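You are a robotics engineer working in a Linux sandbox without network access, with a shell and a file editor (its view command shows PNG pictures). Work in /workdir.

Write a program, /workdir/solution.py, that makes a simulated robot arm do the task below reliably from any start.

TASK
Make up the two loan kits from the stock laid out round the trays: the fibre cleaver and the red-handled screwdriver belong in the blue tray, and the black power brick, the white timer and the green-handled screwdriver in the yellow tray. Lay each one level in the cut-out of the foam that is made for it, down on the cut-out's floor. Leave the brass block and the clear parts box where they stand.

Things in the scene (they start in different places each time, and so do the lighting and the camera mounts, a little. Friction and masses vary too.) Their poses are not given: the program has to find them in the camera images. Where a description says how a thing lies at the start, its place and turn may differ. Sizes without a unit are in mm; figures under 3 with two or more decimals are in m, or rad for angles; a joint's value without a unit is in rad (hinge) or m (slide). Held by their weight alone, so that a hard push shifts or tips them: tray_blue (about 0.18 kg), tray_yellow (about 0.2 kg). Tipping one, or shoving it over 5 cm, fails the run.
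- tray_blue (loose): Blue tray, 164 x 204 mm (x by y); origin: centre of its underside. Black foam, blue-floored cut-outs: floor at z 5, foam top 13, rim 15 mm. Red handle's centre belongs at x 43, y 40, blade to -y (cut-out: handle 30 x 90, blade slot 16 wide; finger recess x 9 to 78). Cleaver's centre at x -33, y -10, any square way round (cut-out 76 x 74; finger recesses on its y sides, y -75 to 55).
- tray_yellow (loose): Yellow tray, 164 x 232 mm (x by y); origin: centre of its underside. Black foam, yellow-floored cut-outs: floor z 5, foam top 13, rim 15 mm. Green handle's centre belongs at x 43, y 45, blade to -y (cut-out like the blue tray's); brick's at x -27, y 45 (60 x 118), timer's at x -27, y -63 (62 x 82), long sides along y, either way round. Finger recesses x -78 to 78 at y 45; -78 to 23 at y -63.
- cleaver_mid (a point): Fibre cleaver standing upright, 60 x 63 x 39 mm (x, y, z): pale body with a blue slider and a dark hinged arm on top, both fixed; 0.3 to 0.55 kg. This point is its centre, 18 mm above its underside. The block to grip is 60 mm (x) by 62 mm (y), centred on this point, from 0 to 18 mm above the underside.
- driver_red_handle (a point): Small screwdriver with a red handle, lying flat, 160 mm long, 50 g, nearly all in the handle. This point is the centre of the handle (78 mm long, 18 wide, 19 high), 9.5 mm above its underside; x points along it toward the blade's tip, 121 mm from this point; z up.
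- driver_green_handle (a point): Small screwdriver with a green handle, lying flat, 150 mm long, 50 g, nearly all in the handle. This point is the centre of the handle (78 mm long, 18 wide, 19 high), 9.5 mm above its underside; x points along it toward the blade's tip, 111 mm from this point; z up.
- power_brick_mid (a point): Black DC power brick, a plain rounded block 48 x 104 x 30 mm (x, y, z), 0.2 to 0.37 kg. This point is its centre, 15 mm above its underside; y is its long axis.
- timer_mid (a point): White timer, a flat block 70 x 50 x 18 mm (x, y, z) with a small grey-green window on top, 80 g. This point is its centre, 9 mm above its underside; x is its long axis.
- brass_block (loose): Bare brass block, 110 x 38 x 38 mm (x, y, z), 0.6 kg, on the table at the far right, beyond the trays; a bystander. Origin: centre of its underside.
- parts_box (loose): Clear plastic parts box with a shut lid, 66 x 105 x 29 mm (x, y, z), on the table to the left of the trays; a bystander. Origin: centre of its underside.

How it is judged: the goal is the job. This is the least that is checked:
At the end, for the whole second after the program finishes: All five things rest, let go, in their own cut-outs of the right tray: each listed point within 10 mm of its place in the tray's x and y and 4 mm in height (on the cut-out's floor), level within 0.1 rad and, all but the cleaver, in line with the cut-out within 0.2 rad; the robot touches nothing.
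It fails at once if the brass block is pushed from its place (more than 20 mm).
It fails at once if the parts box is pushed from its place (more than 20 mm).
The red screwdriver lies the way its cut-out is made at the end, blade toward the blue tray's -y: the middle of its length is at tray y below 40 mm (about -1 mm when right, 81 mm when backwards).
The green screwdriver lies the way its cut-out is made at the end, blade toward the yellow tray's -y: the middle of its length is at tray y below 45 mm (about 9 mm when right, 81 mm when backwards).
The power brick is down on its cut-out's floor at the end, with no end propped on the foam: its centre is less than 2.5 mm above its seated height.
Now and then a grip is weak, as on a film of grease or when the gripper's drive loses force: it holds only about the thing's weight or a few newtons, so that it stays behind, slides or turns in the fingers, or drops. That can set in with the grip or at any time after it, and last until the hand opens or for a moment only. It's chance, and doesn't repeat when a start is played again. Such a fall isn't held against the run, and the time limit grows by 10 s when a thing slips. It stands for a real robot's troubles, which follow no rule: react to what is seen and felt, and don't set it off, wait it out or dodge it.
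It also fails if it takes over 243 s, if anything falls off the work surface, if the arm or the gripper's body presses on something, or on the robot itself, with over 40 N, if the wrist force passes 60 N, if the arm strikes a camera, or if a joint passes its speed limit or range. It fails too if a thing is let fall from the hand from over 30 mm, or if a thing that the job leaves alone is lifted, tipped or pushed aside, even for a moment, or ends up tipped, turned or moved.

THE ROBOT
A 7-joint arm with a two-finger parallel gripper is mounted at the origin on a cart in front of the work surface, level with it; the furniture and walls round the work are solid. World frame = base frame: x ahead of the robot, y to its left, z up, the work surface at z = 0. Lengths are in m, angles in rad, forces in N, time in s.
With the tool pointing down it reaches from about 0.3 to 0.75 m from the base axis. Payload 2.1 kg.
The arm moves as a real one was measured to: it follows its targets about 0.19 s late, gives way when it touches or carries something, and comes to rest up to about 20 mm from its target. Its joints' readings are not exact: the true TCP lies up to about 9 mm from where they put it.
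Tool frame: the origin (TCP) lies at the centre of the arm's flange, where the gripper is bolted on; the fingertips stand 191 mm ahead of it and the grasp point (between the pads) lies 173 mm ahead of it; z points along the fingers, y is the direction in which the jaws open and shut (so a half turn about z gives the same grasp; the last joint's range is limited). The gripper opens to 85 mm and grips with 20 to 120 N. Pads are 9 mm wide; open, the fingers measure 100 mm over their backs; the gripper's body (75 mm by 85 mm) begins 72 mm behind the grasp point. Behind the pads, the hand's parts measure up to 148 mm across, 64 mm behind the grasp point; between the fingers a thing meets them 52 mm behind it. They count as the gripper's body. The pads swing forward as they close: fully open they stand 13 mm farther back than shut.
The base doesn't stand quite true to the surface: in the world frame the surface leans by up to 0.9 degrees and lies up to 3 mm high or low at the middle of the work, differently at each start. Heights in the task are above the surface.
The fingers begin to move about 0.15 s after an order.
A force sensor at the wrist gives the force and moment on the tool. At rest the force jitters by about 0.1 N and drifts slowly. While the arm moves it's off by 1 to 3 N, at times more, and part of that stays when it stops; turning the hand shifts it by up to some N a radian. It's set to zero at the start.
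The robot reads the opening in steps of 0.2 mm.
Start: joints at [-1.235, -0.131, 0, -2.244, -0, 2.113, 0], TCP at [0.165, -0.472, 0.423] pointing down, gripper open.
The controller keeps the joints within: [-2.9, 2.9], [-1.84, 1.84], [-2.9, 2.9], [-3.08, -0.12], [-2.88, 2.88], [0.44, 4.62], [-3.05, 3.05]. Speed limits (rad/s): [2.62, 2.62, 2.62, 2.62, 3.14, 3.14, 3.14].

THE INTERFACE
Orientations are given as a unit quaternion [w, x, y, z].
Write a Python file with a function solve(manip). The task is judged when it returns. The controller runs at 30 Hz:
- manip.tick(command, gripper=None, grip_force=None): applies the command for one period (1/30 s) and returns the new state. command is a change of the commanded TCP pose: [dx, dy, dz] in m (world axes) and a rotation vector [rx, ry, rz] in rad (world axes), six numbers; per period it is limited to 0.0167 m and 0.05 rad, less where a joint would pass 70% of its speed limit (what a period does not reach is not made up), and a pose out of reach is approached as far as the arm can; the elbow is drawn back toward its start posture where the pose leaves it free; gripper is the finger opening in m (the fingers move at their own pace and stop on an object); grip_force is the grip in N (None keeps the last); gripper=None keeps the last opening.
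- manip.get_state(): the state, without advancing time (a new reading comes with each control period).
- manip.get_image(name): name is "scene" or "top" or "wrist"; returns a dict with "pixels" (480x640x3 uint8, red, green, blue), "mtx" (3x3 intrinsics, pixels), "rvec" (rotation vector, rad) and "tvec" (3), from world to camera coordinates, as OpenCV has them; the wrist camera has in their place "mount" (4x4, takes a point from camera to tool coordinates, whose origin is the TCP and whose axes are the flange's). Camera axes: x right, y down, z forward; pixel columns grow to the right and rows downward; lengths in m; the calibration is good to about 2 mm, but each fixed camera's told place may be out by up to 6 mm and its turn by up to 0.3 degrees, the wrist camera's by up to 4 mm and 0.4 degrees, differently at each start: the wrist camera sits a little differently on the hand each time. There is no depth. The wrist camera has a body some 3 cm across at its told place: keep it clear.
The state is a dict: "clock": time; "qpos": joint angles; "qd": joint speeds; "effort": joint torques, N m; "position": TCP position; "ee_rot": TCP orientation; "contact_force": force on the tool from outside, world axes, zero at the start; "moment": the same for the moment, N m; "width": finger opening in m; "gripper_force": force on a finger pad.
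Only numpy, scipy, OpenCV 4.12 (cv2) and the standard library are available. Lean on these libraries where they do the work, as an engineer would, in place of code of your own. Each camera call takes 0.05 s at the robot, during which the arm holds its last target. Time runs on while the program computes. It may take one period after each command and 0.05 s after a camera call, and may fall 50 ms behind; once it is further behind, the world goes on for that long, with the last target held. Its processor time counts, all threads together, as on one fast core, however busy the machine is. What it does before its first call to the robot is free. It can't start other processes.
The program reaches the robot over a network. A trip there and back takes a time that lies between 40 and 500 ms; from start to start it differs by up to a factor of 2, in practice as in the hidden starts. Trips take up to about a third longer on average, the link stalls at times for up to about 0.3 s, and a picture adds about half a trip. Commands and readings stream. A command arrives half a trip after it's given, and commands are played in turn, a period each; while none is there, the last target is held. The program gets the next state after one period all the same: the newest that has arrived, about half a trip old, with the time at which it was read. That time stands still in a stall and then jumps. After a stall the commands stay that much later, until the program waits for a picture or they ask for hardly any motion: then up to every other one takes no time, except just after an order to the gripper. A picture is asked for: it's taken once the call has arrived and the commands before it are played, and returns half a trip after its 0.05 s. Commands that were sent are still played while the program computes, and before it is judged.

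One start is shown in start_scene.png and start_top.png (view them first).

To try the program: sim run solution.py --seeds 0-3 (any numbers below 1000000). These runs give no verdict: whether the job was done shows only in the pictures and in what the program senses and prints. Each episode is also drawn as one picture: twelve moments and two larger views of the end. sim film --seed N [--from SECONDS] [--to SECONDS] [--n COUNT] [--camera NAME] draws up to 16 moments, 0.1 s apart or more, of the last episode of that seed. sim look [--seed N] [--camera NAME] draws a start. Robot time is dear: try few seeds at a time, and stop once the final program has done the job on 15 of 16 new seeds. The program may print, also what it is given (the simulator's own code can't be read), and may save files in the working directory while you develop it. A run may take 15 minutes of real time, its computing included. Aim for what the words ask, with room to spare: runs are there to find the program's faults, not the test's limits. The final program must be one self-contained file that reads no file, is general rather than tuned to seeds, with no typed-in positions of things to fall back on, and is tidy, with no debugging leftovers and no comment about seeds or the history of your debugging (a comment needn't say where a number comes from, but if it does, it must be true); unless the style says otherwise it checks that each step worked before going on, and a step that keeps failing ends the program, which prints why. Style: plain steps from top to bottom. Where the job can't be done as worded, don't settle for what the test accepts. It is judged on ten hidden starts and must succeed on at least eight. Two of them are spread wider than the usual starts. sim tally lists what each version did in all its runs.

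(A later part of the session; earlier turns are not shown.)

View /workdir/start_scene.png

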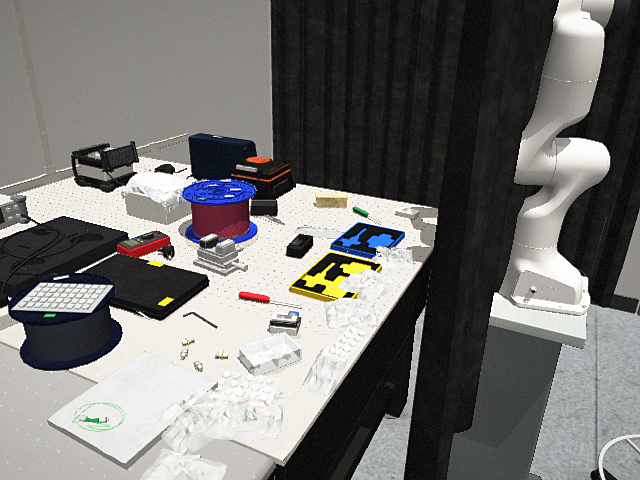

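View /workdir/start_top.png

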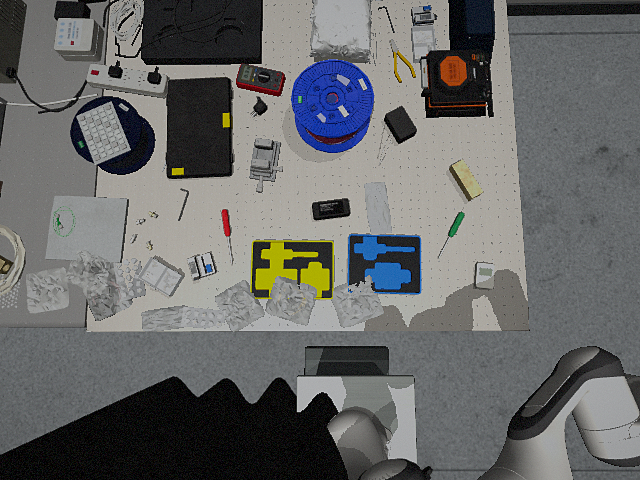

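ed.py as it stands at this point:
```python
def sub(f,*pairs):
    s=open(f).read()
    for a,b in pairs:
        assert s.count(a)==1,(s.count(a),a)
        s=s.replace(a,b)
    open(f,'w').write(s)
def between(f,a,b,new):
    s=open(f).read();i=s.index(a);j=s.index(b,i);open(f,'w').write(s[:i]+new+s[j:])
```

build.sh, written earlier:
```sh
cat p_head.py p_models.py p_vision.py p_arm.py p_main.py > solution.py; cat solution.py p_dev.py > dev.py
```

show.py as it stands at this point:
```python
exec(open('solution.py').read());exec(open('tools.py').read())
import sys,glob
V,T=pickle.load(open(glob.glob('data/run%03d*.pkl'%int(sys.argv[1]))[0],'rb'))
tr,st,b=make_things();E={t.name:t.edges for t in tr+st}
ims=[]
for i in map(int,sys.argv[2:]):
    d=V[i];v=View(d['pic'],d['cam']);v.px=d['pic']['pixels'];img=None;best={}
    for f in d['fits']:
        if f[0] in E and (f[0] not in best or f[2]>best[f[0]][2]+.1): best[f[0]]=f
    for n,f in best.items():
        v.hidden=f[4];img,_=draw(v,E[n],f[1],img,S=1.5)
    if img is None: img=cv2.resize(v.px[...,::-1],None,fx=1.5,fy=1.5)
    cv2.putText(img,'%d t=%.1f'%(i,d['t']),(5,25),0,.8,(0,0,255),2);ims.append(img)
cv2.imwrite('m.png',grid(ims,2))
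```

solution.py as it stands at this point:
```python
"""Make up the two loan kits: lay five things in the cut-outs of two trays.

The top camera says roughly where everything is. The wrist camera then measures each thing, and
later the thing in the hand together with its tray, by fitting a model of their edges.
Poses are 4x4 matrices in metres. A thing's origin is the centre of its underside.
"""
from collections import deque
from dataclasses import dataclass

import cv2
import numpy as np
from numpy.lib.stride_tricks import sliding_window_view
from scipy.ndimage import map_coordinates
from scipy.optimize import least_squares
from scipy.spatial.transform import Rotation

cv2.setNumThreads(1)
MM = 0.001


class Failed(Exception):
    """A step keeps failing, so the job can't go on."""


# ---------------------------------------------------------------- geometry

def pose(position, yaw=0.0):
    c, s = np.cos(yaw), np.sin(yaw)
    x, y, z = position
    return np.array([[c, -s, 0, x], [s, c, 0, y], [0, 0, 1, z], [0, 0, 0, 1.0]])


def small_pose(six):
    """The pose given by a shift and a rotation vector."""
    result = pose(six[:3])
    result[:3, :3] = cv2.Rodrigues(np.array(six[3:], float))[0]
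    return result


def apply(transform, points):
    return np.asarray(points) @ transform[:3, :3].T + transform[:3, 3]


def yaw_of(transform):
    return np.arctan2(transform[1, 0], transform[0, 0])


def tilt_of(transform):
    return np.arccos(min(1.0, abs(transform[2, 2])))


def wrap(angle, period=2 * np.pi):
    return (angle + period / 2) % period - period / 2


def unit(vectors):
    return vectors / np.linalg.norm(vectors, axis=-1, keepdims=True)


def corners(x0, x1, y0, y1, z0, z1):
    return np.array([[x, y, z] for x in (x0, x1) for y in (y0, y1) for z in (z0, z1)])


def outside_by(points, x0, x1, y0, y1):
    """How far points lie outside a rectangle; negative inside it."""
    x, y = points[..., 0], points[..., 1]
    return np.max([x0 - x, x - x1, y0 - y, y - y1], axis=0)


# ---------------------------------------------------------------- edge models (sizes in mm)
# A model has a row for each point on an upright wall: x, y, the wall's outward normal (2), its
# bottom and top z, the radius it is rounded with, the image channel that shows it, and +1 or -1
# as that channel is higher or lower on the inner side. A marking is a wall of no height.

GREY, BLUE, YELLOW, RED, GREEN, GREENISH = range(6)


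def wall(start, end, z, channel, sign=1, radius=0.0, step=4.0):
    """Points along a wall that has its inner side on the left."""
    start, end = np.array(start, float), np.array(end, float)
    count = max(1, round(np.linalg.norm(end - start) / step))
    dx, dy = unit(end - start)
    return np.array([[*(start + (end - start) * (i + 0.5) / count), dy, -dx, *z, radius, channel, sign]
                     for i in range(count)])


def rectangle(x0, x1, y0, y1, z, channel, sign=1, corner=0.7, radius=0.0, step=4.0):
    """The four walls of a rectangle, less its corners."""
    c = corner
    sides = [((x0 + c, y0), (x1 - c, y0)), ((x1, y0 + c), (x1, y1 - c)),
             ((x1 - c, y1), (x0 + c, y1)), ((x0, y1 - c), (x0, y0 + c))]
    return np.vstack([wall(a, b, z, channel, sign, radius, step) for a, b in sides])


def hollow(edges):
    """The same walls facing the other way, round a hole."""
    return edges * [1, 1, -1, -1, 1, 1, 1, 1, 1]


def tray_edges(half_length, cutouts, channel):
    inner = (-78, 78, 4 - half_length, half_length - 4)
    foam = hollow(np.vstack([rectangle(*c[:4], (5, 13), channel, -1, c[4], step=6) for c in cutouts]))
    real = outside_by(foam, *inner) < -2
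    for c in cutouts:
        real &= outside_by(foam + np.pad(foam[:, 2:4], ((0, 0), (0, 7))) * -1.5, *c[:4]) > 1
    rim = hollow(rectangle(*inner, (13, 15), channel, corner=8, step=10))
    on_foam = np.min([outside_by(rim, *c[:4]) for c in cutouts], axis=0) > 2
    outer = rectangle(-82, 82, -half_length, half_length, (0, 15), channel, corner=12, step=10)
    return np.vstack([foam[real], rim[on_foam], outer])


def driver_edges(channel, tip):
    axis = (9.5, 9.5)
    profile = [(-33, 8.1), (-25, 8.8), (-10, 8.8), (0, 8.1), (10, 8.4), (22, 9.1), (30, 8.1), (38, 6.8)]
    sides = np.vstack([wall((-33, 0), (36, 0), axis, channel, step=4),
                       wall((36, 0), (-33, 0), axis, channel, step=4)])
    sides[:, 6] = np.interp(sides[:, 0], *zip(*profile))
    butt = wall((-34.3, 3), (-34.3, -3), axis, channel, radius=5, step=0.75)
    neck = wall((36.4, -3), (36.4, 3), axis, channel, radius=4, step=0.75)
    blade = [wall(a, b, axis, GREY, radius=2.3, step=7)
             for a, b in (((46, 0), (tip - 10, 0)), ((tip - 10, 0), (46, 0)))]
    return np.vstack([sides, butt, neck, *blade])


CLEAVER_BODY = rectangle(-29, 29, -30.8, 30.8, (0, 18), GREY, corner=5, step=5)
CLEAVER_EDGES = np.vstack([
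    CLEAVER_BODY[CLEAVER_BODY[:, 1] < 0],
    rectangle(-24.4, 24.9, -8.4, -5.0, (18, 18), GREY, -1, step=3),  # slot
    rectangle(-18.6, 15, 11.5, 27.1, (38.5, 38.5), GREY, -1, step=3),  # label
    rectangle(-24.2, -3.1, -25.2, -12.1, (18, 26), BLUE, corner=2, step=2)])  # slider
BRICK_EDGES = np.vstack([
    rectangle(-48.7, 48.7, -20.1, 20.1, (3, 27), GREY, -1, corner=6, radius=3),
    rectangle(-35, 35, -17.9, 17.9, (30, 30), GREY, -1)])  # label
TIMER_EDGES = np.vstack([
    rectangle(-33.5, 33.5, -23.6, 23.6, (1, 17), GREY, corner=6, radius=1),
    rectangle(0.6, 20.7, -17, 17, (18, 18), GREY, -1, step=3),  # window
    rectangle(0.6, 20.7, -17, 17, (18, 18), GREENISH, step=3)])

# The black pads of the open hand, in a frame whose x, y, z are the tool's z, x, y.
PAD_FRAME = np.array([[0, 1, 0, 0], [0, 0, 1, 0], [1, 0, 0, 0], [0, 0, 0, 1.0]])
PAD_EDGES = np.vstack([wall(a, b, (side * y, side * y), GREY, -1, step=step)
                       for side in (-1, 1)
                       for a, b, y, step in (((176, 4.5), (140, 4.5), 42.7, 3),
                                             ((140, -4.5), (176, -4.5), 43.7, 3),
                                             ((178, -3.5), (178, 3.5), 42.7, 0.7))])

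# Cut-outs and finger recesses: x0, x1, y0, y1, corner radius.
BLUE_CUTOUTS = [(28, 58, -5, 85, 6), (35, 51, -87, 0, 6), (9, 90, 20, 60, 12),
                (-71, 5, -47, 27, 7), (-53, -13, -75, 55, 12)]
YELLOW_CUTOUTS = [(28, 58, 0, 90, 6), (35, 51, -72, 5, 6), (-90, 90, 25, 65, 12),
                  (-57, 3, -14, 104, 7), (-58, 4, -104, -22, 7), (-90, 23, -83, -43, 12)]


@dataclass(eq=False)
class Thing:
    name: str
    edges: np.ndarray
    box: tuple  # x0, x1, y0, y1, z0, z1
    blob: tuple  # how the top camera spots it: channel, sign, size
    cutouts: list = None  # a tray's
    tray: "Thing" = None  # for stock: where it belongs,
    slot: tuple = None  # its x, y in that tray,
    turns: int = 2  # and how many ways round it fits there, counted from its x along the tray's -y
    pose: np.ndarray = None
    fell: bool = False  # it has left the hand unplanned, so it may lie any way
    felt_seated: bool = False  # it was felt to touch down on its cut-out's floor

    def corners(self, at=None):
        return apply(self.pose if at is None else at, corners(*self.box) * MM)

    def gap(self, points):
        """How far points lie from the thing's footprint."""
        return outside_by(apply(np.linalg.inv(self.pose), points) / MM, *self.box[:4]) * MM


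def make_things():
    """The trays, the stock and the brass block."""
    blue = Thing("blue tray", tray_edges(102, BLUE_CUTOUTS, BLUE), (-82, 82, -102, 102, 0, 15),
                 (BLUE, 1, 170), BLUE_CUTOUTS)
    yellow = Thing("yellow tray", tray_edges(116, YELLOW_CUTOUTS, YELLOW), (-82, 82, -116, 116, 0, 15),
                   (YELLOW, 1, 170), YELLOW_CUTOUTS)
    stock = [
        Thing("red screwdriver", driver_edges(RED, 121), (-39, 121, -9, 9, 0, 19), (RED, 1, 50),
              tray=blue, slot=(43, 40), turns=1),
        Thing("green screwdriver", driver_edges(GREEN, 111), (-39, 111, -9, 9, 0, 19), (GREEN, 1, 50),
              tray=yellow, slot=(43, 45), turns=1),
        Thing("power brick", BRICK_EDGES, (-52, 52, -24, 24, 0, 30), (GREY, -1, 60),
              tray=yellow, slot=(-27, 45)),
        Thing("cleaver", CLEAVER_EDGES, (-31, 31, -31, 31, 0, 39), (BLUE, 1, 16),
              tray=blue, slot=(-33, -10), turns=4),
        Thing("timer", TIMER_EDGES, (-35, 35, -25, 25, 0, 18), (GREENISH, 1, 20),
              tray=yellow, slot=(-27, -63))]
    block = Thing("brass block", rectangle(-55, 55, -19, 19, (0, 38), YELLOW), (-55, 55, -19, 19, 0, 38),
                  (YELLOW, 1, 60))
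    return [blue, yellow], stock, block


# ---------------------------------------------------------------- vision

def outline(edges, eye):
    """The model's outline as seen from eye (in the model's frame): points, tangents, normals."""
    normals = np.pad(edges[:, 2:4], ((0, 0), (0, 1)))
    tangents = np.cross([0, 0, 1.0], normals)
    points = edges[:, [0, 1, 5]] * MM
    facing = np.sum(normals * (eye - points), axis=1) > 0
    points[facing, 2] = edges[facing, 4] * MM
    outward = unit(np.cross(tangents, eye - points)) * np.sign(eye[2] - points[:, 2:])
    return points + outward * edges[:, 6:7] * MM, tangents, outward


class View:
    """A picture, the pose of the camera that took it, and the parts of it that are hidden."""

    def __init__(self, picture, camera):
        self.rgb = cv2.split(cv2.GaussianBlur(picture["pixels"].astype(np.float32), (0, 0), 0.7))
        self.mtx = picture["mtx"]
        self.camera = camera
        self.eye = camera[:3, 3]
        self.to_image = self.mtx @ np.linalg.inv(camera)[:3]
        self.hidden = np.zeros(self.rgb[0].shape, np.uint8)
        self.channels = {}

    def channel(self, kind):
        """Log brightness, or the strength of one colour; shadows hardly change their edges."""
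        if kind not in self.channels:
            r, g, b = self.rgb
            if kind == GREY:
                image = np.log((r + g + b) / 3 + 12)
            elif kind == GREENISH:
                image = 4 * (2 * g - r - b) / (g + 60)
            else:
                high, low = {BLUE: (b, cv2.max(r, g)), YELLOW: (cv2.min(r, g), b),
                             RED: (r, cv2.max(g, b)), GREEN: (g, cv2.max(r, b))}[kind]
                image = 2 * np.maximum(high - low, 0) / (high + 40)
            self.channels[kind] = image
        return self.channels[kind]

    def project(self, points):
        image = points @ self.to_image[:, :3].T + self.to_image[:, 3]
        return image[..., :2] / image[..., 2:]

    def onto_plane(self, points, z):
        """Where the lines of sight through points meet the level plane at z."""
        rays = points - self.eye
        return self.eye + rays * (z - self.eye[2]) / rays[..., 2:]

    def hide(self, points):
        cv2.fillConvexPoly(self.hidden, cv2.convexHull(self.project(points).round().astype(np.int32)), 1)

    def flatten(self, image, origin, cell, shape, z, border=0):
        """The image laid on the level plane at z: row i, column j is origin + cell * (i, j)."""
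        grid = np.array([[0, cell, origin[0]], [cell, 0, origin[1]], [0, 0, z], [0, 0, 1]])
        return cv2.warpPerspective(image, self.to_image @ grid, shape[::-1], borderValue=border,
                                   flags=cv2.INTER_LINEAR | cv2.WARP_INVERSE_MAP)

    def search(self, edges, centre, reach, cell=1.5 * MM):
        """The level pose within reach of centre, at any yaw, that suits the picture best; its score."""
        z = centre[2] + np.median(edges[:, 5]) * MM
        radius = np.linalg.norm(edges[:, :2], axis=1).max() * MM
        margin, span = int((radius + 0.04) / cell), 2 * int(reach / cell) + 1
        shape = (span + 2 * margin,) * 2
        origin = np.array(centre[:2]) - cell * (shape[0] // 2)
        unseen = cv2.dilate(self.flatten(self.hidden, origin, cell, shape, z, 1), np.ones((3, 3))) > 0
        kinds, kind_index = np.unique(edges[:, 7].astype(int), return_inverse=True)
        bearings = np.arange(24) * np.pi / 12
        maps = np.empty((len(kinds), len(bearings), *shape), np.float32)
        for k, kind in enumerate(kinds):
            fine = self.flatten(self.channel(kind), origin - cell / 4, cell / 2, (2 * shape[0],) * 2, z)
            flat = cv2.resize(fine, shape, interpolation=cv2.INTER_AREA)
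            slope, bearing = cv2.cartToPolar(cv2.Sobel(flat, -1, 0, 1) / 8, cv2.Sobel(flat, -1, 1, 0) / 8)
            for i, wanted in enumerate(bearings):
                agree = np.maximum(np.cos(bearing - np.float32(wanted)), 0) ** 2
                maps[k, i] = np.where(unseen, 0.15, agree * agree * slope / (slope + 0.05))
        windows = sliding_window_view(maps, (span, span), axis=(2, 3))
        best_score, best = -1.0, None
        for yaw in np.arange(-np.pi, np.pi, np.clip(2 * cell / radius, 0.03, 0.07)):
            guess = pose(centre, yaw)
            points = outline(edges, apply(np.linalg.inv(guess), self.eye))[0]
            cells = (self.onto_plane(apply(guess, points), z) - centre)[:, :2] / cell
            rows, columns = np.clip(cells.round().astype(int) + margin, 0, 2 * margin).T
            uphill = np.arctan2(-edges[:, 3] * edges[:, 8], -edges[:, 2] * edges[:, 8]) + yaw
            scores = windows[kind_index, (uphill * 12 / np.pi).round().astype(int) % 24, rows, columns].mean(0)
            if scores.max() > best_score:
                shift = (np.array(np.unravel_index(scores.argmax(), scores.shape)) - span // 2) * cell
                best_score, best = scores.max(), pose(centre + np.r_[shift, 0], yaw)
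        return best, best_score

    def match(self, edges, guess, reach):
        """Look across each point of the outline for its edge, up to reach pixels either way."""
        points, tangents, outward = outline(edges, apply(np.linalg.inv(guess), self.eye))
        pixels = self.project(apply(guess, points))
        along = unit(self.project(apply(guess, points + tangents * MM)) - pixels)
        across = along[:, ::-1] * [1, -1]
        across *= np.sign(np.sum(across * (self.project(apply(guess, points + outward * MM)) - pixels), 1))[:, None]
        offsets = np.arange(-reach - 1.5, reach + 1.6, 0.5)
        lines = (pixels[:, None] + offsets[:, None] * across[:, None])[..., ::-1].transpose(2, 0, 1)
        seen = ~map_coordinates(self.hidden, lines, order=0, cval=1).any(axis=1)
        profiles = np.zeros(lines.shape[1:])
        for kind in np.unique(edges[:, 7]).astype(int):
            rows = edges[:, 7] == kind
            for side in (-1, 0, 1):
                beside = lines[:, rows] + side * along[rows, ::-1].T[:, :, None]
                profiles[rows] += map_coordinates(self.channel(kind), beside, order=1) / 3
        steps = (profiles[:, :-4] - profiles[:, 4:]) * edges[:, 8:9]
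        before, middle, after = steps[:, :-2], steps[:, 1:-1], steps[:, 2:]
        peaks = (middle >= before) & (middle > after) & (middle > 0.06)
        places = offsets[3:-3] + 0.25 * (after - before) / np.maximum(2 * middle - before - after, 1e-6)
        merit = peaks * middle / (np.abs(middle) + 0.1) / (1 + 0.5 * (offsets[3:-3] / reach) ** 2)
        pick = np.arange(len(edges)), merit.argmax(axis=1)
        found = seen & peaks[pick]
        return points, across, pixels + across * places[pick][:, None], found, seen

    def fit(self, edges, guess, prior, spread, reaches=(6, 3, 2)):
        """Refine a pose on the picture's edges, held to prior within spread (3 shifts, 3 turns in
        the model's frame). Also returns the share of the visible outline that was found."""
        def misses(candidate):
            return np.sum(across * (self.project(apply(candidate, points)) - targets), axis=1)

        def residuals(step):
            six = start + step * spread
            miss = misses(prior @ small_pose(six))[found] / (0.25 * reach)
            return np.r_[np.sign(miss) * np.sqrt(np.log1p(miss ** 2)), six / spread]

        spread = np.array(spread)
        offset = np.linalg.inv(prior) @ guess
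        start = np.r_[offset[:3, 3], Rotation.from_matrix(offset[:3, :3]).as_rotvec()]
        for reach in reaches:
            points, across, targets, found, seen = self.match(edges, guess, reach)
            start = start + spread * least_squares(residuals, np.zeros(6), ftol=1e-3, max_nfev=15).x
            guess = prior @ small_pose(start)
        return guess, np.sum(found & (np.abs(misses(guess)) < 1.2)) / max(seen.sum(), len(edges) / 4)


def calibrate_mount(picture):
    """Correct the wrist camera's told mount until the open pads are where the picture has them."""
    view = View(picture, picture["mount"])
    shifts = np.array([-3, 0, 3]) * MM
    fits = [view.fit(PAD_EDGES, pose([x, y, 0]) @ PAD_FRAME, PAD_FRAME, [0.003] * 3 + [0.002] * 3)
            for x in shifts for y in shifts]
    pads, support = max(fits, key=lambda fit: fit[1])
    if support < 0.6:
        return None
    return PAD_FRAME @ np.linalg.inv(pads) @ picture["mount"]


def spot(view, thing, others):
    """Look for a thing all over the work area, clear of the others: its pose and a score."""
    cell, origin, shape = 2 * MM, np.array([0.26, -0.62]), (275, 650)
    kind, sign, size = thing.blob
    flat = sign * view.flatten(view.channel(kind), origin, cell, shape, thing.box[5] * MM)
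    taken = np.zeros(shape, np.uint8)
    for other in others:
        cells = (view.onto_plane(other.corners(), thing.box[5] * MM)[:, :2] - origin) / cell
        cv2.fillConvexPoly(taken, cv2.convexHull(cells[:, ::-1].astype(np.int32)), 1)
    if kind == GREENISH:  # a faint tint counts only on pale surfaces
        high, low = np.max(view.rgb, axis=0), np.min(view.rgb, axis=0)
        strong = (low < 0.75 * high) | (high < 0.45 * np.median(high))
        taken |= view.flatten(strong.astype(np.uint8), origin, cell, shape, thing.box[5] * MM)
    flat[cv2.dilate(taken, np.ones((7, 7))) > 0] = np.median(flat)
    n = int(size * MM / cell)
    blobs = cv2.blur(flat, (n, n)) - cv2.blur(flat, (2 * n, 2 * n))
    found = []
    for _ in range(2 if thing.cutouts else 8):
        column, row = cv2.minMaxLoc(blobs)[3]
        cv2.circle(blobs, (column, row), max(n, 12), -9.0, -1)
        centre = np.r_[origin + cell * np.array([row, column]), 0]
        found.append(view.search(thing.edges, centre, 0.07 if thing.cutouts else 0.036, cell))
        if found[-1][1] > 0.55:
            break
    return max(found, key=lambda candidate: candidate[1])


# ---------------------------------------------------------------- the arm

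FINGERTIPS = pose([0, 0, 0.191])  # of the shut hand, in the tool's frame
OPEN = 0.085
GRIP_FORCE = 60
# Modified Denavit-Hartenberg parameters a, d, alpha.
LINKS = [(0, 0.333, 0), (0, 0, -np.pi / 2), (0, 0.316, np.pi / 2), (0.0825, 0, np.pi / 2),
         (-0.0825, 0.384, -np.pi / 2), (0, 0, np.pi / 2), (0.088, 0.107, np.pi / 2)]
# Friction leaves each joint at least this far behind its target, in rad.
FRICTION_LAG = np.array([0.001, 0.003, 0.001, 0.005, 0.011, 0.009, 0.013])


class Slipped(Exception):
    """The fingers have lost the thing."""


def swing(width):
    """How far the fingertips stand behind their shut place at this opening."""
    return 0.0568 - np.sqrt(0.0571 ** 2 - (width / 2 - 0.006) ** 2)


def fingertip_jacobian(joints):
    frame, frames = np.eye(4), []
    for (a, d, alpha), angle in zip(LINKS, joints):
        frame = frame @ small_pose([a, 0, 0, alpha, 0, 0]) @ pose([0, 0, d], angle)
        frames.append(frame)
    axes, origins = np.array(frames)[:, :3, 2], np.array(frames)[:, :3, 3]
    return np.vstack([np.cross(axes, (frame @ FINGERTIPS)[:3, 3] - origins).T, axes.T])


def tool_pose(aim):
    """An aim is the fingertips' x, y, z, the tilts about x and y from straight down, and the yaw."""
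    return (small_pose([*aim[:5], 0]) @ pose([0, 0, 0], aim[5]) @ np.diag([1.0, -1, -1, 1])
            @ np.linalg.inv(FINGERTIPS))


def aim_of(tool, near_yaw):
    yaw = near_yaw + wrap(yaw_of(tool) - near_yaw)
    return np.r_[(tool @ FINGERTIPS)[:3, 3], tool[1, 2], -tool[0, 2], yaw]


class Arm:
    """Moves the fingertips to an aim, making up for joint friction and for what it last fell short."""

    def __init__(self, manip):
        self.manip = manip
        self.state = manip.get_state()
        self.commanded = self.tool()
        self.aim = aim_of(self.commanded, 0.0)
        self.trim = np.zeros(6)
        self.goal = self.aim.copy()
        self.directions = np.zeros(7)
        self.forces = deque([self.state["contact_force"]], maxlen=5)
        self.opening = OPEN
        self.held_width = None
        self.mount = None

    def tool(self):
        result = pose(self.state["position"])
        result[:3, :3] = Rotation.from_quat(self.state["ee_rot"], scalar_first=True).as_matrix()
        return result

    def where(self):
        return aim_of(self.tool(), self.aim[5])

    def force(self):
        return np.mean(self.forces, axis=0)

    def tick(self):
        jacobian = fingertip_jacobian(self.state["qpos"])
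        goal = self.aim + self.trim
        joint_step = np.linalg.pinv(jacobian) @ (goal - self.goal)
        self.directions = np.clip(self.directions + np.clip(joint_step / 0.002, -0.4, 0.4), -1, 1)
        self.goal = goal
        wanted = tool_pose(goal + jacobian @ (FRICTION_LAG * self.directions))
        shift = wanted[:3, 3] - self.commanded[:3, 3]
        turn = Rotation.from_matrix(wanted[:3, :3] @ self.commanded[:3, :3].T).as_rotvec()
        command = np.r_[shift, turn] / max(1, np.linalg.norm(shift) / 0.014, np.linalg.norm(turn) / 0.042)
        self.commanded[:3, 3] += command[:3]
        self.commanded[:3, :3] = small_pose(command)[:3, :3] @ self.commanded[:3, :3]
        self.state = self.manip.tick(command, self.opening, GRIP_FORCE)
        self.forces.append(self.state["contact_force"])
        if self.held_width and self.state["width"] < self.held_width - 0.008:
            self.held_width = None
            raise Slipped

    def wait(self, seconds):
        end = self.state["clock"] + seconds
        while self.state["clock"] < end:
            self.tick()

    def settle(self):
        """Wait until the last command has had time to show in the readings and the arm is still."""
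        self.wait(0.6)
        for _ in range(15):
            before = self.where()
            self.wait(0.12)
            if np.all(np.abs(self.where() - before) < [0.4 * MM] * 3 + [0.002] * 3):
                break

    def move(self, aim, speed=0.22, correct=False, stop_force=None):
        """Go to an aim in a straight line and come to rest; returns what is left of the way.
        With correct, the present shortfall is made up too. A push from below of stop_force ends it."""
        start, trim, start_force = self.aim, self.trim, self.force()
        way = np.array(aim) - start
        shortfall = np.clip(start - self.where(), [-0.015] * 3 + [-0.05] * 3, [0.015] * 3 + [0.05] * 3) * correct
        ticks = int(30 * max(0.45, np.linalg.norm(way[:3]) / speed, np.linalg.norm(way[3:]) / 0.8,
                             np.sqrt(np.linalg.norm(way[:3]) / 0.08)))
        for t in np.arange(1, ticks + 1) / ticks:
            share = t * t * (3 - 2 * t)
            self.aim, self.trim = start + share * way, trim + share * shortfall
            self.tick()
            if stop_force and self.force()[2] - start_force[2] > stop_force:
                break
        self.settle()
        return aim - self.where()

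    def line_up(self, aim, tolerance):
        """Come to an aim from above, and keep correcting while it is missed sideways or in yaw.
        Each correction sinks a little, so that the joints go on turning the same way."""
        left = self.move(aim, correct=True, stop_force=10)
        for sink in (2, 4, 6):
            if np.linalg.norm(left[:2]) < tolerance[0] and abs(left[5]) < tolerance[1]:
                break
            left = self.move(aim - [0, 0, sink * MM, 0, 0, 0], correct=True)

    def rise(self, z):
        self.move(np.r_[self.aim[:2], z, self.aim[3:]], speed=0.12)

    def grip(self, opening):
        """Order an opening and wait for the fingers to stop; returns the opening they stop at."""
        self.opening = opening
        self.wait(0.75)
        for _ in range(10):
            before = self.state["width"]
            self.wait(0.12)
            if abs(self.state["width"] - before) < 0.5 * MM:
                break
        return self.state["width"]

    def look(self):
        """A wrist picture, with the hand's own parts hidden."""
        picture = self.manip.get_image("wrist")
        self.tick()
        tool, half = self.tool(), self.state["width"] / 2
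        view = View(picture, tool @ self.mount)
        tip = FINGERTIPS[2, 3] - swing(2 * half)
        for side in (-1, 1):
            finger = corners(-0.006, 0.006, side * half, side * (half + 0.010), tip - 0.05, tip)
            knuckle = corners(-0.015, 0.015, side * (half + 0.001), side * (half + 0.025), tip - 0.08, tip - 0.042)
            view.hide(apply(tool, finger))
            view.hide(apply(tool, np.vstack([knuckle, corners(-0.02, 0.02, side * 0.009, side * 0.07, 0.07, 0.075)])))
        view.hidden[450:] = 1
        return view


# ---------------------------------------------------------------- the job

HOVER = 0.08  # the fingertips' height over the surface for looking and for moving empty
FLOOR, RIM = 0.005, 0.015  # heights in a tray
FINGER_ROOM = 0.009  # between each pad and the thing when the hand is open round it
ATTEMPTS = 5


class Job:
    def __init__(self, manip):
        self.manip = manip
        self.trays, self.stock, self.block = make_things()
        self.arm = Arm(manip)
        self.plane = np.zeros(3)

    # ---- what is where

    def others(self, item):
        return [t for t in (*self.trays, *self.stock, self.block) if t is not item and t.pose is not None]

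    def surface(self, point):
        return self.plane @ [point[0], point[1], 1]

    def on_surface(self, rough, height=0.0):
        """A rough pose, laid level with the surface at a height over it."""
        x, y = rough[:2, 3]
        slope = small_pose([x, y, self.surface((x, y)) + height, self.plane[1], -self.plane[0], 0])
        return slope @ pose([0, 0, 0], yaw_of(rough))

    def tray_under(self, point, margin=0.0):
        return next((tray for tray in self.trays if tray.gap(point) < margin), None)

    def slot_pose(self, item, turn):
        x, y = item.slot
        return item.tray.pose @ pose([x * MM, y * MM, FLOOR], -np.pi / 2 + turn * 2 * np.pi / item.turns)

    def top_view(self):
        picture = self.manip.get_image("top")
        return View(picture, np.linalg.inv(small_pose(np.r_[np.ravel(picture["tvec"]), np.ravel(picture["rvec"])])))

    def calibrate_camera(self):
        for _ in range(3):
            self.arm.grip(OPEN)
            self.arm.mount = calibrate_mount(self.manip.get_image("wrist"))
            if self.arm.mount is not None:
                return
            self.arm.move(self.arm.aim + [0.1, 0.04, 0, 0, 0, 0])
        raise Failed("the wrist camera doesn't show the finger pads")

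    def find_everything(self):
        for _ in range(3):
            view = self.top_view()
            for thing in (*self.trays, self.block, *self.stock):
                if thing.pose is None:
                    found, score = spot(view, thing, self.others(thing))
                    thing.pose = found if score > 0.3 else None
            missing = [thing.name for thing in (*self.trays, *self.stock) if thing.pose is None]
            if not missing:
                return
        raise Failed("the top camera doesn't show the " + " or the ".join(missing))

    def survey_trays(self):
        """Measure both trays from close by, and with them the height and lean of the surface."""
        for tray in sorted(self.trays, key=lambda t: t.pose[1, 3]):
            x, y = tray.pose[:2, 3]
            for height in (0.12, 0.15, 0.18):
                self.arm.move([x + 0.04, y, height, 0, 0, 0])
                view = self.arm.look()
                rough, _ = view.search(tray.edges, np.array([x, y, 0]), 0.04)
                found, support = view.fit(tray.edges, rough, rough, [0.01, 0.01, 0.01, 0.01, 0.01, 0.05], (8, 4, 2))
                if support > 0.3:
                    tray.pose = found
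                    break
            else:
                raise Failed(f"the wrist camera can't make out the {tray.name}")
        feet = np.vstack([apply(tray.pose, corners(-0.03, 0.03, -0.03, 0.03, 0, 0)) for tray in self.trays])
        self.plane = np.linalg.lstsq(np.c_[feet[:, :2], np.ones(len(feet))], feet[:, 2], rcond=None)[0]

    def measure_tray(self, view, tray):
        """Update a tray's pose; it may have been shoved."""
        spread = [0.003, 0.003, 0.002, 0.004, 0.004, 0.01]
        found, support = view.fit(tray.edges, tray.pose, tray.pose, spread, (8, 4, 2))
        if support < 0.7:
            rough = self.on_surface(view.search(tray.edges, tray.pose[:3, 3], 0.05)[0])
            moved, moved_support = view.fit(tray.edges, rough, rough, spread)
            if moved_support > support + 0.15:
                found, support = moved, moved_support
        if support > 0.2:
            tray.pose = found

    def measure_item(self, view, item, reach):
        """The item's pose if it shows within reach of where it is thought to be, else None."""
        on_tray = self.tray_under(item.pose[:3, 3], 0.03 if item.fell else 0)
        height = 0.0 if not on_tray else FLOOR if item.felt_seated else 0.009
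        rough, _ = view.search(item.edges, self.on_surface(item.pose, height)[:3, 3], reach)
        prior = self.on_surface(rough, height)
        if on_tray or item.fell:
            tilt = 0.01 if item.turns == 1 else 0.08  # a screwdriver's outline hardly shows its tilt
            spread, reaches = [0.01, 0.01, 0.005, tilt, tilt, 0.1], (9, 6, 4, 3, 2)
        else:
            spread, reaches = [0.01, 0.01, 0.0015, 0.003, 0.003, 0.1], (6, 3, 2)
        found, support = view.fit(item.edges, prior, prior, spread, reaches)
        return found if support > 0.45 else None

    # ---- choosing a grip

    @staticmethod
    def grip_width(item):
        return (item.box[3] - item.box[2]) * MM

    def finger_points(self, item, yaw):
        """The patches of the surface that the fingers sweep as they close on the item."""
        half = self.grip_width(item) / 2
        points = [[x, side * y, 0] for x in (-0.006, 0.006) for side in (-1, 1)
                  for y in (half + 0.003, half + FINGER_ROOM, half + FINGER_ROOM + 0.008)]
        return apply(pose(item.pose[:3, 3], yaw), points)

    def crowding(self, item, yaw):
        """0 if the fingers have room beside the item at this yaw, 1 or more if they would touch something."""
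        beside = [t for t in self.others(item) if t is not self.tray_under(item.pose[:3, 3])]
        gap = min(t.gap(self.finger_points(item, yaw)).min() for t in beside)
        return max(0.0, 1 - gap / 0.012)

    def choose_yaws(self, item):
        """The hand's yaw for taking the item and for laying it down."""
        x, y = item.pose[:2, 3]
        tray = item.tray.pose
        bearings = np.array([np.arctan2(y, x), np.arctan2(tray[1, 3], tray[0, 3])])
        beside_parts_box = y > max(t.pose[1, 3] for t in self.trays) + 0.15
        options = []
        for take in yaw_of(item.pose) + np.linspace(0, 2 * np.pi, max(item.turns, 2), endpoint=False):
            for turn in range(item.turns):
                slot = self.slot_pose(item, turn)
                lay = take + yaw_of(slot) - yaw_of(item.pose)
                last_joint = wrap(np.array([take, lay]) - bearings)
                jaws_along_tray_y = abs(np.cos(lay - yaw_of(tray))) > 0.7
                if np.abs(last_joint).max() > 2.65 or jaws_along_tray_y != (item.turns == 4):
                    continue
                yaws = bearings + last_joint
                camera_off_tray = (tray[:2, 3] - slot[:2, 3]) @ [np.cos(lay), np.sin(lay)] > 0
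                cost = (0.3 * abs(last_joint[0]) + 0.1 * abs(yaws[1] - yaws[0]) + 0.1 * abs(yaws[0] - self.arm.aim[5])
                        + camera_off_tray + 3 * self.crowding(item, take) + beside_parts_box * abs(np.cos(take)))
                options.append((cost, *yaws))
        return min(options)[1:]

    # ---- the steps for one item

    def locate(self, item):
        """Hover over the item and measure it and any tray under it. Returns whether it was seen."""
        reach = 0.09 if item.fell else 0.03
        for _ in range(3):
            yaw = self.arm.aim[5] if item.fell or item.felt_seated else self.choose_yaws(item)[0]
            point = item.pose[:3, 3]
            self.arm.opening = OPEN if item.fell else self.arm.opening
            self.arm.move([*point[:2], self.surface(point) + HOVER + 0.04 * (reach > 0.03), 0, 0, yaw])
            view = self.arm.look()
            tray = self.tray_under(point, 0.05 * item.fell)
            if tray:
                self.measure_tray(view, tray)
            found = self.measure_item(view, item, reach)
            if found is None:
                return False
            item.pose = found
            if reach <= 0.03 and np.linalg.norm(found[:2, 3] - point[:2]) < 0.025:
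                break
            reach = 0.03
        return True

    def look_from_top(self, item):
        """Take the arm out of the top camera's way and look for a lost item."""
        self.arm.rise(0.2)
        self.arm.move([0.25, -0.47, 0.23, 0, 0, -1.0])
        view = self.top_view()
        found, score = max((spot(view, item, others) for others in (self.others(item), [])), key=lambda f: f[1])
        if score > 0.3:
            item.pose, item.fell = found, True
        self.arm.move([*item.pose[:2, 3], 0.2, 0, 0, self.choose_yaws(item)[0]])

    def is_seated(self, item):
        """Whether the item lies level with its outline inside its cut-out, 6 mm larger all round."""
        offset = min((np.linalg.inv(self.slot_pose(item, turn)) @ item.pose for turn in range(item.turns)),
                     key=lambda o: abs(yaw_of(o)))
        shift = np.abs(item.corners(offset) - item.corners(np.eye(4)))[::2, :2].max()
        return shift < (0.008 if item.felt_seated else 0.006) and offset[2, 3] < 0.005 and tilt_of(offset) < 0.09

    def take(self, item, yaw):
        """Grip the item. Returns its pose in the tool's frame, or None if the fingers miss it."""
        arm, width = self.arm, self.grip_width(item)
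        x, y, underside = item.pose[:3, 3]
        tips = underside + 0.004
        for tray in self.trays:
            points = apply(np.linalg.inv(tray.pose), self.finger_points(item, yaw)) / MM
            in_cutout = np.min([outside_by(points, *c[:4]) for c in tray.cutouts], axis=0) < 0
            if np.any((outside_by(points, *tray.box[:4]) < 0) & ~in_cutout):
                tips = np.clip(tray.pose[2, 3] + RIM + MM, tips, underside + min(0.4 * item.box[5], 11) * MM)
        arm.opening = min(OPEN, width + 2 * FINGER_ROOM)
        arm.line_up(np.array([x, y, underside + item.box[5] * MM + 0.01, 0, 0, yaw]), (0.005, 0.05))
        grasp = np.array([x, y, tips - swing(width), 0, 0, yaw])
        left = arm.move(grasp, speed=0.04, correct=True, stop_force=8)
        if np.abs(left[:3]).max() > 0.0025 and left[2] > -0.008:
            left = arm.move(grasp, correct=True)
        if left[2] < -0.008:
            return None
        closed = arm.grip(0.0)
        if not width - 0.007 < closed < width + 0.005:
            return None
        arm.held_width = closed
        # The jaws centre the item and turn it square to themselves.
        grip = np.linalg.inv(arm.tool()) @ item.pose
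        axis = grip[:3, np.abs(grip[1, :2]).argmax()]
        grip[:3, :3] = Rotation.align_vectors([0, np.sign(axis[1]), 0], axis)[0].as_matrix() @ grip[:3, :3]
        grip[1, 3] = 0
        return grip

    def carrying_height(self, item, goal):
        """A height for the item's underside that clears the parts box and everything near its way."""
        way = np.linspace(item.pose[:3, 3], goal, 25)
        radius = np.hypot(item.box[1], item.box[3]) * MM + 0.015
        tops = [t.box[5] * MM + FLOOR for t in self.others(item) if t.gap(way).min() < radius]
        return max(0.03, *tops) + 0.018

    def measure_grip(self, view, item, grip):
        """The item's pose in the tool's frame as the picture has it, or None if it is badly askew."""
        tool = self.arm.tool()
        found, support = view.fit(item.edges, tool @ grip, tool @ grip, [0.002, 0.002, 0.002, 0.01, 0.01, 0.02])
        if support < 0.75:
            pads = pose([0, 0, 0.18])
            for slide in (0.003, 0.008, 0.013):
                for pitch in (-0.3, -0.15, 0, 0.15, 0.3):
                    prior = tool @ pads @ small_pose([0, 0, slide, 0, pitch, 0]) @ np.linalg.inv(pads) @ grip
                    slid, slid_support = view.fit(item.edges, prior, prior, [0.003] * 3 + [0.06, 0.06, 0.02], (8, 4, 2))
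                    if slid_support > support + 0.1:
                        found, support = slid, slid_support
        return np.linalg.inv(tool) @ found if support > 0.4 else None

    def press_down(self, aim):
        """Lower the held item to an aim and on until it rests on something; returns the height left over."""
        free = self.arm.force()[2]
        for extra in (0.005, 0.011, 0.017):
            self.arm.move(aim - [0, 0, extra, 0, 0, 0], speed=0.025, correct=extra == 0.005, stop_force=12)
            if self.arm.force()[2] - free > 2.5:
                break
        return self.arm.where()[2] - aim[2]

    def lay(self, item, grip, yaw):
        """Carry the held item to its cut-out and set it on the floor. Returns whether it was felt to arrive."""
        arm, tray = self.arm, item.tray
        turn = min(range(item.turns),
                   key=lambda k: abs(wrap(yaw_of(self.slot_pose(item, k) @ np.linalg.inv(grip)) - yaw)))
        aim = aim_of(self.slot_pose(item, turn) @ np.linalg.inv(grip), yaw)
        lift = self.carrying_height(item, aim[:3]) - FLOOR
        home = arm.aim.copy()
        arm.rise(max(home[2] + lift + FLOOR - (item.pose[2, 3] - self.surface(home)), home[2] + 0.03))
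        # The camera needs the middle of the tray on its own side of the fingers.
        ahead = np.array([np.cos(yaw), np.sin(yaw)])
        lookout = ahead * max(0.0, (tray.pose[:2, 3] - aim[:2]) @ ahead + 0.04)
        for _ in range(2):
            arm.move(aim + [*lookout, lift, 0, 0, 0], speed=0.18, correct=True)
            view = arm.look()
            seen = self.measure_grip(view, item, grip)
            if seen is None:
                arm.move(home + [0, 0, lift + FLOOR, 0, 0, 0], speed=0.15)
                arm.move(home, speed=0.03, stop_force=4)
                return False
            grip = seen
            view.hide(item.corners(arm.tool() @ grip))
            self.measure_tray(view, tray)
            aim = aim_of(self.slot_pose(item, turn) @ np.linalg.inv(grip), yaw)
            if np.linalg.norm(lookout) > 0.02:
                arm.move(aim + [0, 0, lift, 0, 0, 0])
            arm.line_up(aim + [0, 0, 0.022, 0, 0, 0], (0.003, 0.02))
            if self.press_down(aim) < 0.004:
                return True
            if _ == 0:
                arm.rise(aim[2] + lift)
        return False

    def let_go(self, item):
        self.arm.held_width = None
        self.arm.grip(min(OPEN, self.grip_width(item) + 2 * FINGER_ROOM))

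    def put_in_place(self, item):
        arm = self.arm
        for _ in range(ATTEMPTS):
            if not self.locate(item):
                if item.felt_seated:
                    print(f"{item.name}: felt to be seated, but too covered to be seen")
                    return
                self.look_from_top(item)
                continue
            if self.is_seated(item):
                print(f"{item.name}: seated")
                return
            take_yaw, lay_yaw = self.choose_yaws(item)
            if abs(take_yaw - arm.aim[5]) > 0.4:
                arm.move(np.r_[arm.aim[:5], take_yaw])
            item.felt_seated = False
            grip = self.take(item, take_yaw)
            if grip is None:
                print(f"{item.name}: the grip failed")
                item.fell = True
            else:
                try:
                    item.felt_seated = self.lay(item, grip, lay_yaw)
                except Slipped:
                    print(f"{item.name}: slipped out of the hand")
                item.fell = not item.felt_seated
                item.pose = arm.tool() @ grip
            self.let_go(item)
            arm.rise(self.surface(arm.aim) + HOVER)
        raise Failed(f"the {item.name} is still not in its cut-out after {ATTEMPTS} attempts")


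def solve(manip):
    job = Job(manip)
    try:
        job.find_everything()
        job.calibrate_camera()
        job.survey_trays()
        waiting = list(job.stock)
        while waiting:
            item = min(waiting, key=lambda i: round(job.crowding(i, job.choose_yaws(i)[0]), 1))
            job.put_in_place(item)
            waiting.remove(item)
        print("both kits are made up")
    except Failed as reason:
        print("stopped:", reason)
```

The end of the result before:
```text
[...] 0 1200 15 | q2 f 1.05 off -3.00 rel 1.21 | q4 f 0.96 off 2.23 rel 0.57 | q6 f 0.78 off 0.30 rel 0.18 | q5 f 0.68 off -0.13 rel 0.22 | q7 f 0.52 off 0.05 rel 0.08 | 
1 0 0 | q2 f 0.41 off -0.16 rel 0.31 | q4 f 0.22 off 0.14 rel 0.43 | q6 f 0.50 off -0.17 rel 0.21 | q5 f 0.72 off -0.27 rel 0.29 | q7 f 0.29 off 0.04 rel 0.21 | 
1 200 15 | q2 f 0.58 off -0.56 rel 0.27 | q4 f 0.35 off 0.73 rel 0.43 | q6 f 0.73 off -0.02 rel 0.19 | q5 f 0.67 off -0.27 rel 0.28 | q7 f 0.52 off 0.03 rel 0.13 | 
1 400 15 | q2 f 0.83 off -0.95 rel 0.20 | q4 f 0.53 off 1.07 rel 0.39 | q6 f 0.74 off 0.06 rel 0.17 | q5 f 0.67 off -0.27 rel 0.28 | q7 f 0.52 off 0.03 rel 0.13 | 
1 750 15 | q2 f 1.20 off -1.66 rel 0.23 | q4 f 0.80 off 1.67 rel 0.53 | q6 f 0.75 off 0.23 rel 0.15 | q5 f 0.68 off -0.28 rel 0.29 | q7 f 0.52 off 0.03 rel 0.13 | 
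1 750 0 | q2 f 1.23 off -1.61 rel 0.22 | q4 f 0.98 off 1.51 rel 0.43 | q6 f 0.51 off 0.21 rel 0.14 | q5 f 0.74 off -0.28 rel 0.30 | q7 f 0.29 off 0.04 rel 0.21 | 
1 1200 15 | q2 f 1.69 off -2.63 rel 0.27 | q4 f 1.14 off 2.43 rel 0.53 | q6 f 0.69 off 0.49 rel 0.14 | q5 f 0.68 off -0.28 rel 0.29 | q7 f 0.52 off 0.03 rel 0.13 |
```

```bash
cd /workdir; python3 - <<'E'
from ed import *
sub('p_models.py',("GREY, BLUE, YELLOW, RED, GREEN, GREENISH = range(6)","GREY, PALE, BLUE, YELLOW, RED, GREEN, GREENISH = range(7)"),
("axis, GREY, radius=2.3","axis, PALE, radius=2.3"),("(0, 18), GREY, corner=5","(0, 18), PALE, corner=5"),("(1, 17), GREY","(1, 17), PALE"),
("cut-out's floor\n","cut-out's floor\n    done: bool = False\n"))
sub('p_vision.py',("            elif kind == GREENISH:","            elif kind == PALE:\n                image = np.log(cv2.min(cv2.min(r, g), b) + 12)\n            elif kind == GREENISH:"),
('"""Log brightness, or the strength of one colour; shadows hardly change their edges."""','"""Log brightness, log whiteness or the strength of a colour, so that an edge is\n        about as strong in a shadow as outside it."""'))
between('p_arm.py','# Friction leaves','\n\nclass Slipped','''# A model of how the arm gives way: springs on its joints and on its flange, and joint friction
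# in N m, set below the measured values so that making up for it doesn't overshoot.
JOINT_SPRINGS = np.diag([40, 30, 50, 25, 35, 25, 10])
FLANGE_SPRINGS = np.diag([400, 400, 400, 15, 15, 15])
FRICTION = np.array([0.15, 0.4, 0.15, 0.3, 0.45, 0.5, 0.38])
''')
between('p_arm.py','def fingertip_jacobian','def tool_pose','''def jacobians(joints):
    """The Jacobians of the flange and of the fingertips."""
    frame, frames = np.eye(4), []
    for (a, d, alpha), angle in zip(LINKS, joints):
        frame = frame @ small_pose([a, 0, 0, alpha, 0, 0]) @ pose([0, 0, d], angle)
        frames.append(frame)
    axes, origins = np.array(frames)[:, :3, 2], np.array(frames)[:, :3, 3]
    return [np.vstack([np.cross(axes, end[:3, 3] - origins).T, axes.T]) for end in (frame, frame @ FINGERTIPS)]


''')
sub('p_arm.py',("""        jacobian = fingertip_jacobian(self.state["qpos"])""","""        flange, tips = jacobians(self.state["qpos"])"""),("pinv(jacobian)","pinv(tips)"),
("""        wanted = tool_pose(goal + jacobian @ (FRICTION_LAG * self.directions))
""","""        lead = np.linalg.solve(JOINT_SPRINGS + flange.T @ FLANGE_SPRINGS @ flange, FRICTION * self.directions)
        wanted = tool_pose(goal + tips @ lead)
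"""),("/ 0.042)","/ 0.047)"),("/ 0.8,","/ 0.88,"))
between('p_main.py','    def measure_item','    # ---- choosing','''    def measure_item(self, view, item, reach):
        """The item's pose if it shows within reach of where it is thought to be, else None."""
        height = FLOOR if self.tray_under(item.pose[:3, 3]) else 0.0
        rough, _ = view.search(item.edges, self.on_surface(item.pose, height)[:3, 3], reach)
        height = FLOOR if self.tray_under(rough[:3, 3]) else 0.0
        flat = self.on_surface(rough, height)
        found, support = view.fit(item.edges, flat, flat, [0.01, 0.01, 0.001, 0.003, 0.003, 0.1])
        if height or item.fell:
            # It may be propped on something. A screwdriver's outline hardly shows its tilt.
            tilt = 0.01 if item.turns == 1 else 0.1
            for prop in (0.004, 0.009):
                prior = flat.copy()
                prior[:3, 3] = view.onto_plane(flat[:3, 3], flat[2, 3] + prop)
                propped, share = view.fit(item.edges, prior, prior, [0.01, 0.01, 0.004, tilt, tilt, 0.1], (9, 6, 4, 3, 2))
                if share > support + 0.07 and propped[2, 3] > flat[2, 3]:
                    found, support = propped, share
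        return found if support > (0.55 if item.fell else 0.45) else None

''')
sub('p_main.py',("""                cost = (0.3 * abs(last_joint[0]) + 0.1 * abs(yaws[1] - yaws[0]) + 0.1 * abs(yaws[0] - self.arm.aim[5])
                        + camera_off_tray + 3 * self.crowding(item, take) + beside_parts_box * abs(np.cos(take)))""",
"""                cost = (0.2 * (abs(last_joint[0]) + abs(yaws[0] - self.arm.aim[5]) + abs(yaws[1] - yaws[0]))
                        + camera_off_tray * (2 if item.turns == 1 else 0.3)
                        + 4 * self.crowding(item, take) + 2 * beside_parts_box * abs(np.cos(take)))"""))
between('p_main.py','    def locate','    def look_from_top','''    def sight(self, item, wide):
        """Hover over the item and measure it and any tray under it. Returns whether it was seen."""
        arm, point = self.arm, item.pose[:3, 3]
        yaw = arm.aim[5] if wide or item.felt_seated else self.choose_yaws(item)[0]
        hover = np.array([*point[:2], self.surface(point) + HOVER, 0, 0, yaw])
        if wide:
            arm.opening = OPEN
            hover[:3] += [0.04 * np.cos(yaw), 0.04 * np.sin(yaw), 0.05]
        if np.any(np.abs(hover - arm.aim) > [0.02, 0.02, 0.02, 0.05, 0.05, 0.05]):
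            arm.move(hover)
        view = arm.look()
        for tray in self.trays:
            if tray.gap(point) < (0.03 if item.fell else 0):
                self.measure_tray(view, tray)
        found = self.measure_item(view, item, 0.12 if wide else 0.033)
        if found is not None:
            item.pose = found
        return found is not None

    def locate(self, item):
        """Look for the item from close by, then more widely. Returns whether it was measured."""
        if not item.fell and self.sight(item, wide=False):
            return True
        if item.felt_seated:
            return False
        if not self.sight(item, wide=True):
            self.look_from_top(item)
        return self.sight(item, wide=False)

''')
sub('p_main.py',("""        if np.abs(left[:3]).max() > 0.0025 and left[2] > -0.008:""","""        if np.any(np.abs(left[:3]) > [0.004, 0.004, 0.003]) and left[2] > -0.008:"""),
("""                self.look_from_top(item)
                continue""","""                continue"""),
("""            job.put_in_place(item)
            waiting.remove(item)""","""            job.put_in_place(item)
            item.done = True"""),("""        waiting = list(job.stock)
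        while waiting:""","""        while waiting := [item for item in job.stock if not item.done]:"""),
("""            if self.is_seated(item):""","""            for other in self.stock:
                if item.fell and other.done and other.gap(item.corners()).min() < 0.02:
                    other.done = False
            if self.is_seated(item):"""))
between('p_main.py','        found, support = view.fit(item.edges, tool @ grip','    def press_down','''        found, support = max((view.fit(item.edges, tool @ grip @ pose([0, 0, 0], yaw), tool @ grip,
                                       [0.002, 0.002, 0.0015, 0.01, 0.01, 0.03], (8, 4, 2)) for yaw in (0, -0.03, 0.03)),
                             key=lambda fit: fit[1])
        if support < 0.7:
            # It may have slid or turned between the pads. A screwdriver's outline hardly shows a turn.
            pitches, tilt = ([0], 0.01) if item.turns == 1 else ([0, -0.25, 0.25], 0.08)
            pads = pose([0, 0, 0.18])
            for slide in (0.004, 0.008, 0.012):
                for pitch in pitches:
                    prior = tool @ pads @ small_pose([0, 0, slide, 0, pitch, 0]) @ np.linalg.inv(pads) @ grip
                    slid, share = view.fit(item.edges, prior, prior, [0.003] * 3 + [tilt, tilt, 0.03], (10, 6, 3, 2))
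                    if share > support + 0.1:
                        found, support = slid, share
        return np.linalg.inv(tool) @ found if support > 0.4 else None

''')
E
sh build.sh
cat > replay.py <<'E'
exec(open('solution.py').read());exec(open('tools.py').read())
import sys,glob
for run,ids in ((0,(8,13,20,22)),(1,(8,10,13,16,19,22,24,20,17))):
  V,T=pickle.load(open(glob.glob('data/run%03d*.pkl'%run)[0],'rb'))
  for i in ids:
    j=Job.__new__(Job);j.trays,j.stock,j.block=make_things();d=V[i];v=View(d['pic'],d['cam']);v.hidden=d['fits'][0][4]
    for e in V[:i+1]:
        for f in e['fits']:
            for t in j.trays+j.stock:
                if t.name==f[0]: t.pose=f[1]
    feet=np.vstack([apply(t.pose,corners(-.03,.03,-.03,.03,0,0)) for t in j.trays]);j.plane=np.linalg.lstsq(np.c_[feet[:,:2],np.ones(16)],feet[:,2],rcond=None)[0]
    it=next(t for t in j.stock if t.name==d['fits'][-1][0]);it.felt_seated=True
    sup=[];of=v.fit
    def fit(*a): r=of(*a);sup.append(round(float(r[1]),2));return r
    v.fit=fit;it.pose=j.measure_item(v,it,.033)
    o=min((np.linalg.inv(j.slot_pose(it,k))@it.pose for k in range(it.turns)),key=lambda o:abs(yaw_of(o)))
    print(run,i,it.name,sup,j.is_seated(it),o[:3,3]*1e3,cv2.Rodrigues(o[:3,:3])[0].ravel()*1e3)
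E
python3 replay.py
```

```text
0 8 red screwdriver [0.88, 1.0, 1.0] True [-2.3 -3.6  4. ] [-1.7 10.   2.1]
0 13 green screwdriver [1.0, 1.0, 1.0] True [3.5 5.2 0.3] [3.7 5.7 3.5]
0 20 power brick [0.46, 0.87, 0.87] False [5.6 7.9 6.3] [213.  -23.7  17.9]
0 22 power brick [0.75, 0.86, 0.85] True [-3.3  0.5  2.2] [ 34.9  22.1 -16.1]
1 8 red screwdriver [1.0, 1.0, 1.0] False [ 4.   5.1 -0. ] [ 9.2  6.6 28.2]
1 10 red screwdriver [1.0, 1.0, 1.0] True [-0.5  0.2  1.1] [ 8.5  8.6 -0.9]
1 13 green screwdriver [1.0, 1.0, 1.0] True [ 0.8  1.3 -1.6] [ -5.9   2.7 -10. ]
1 16 power brick [0.82, 0.82, 0.82] True [ 0.1 -1.1  1.9] [17.8  3.8  3.9]
1 19 cleaver [0.81, 0.91, 0.91] True [-1.5 -0.7  1.5] [-36.9 -22.4 -23.8]
1 22 timer [0.89, 0.89, 0.89] True [0.9 1.7 0.3] [ -6.8   3.9 -11.4]
1 24 timer [0.86, 0.87, 0.87] True [-5.3  2.5  0.3] [ -3.5   6.4 -14.8]
1 20 timer [0.82] False [ 86.4 215.1  -9.8] [  -8.3    6.7 1053.9]
1 17 cleaver [0.83] False [ 69.7 626.6   1.6] [  5.9 -13.7  41.1]
```

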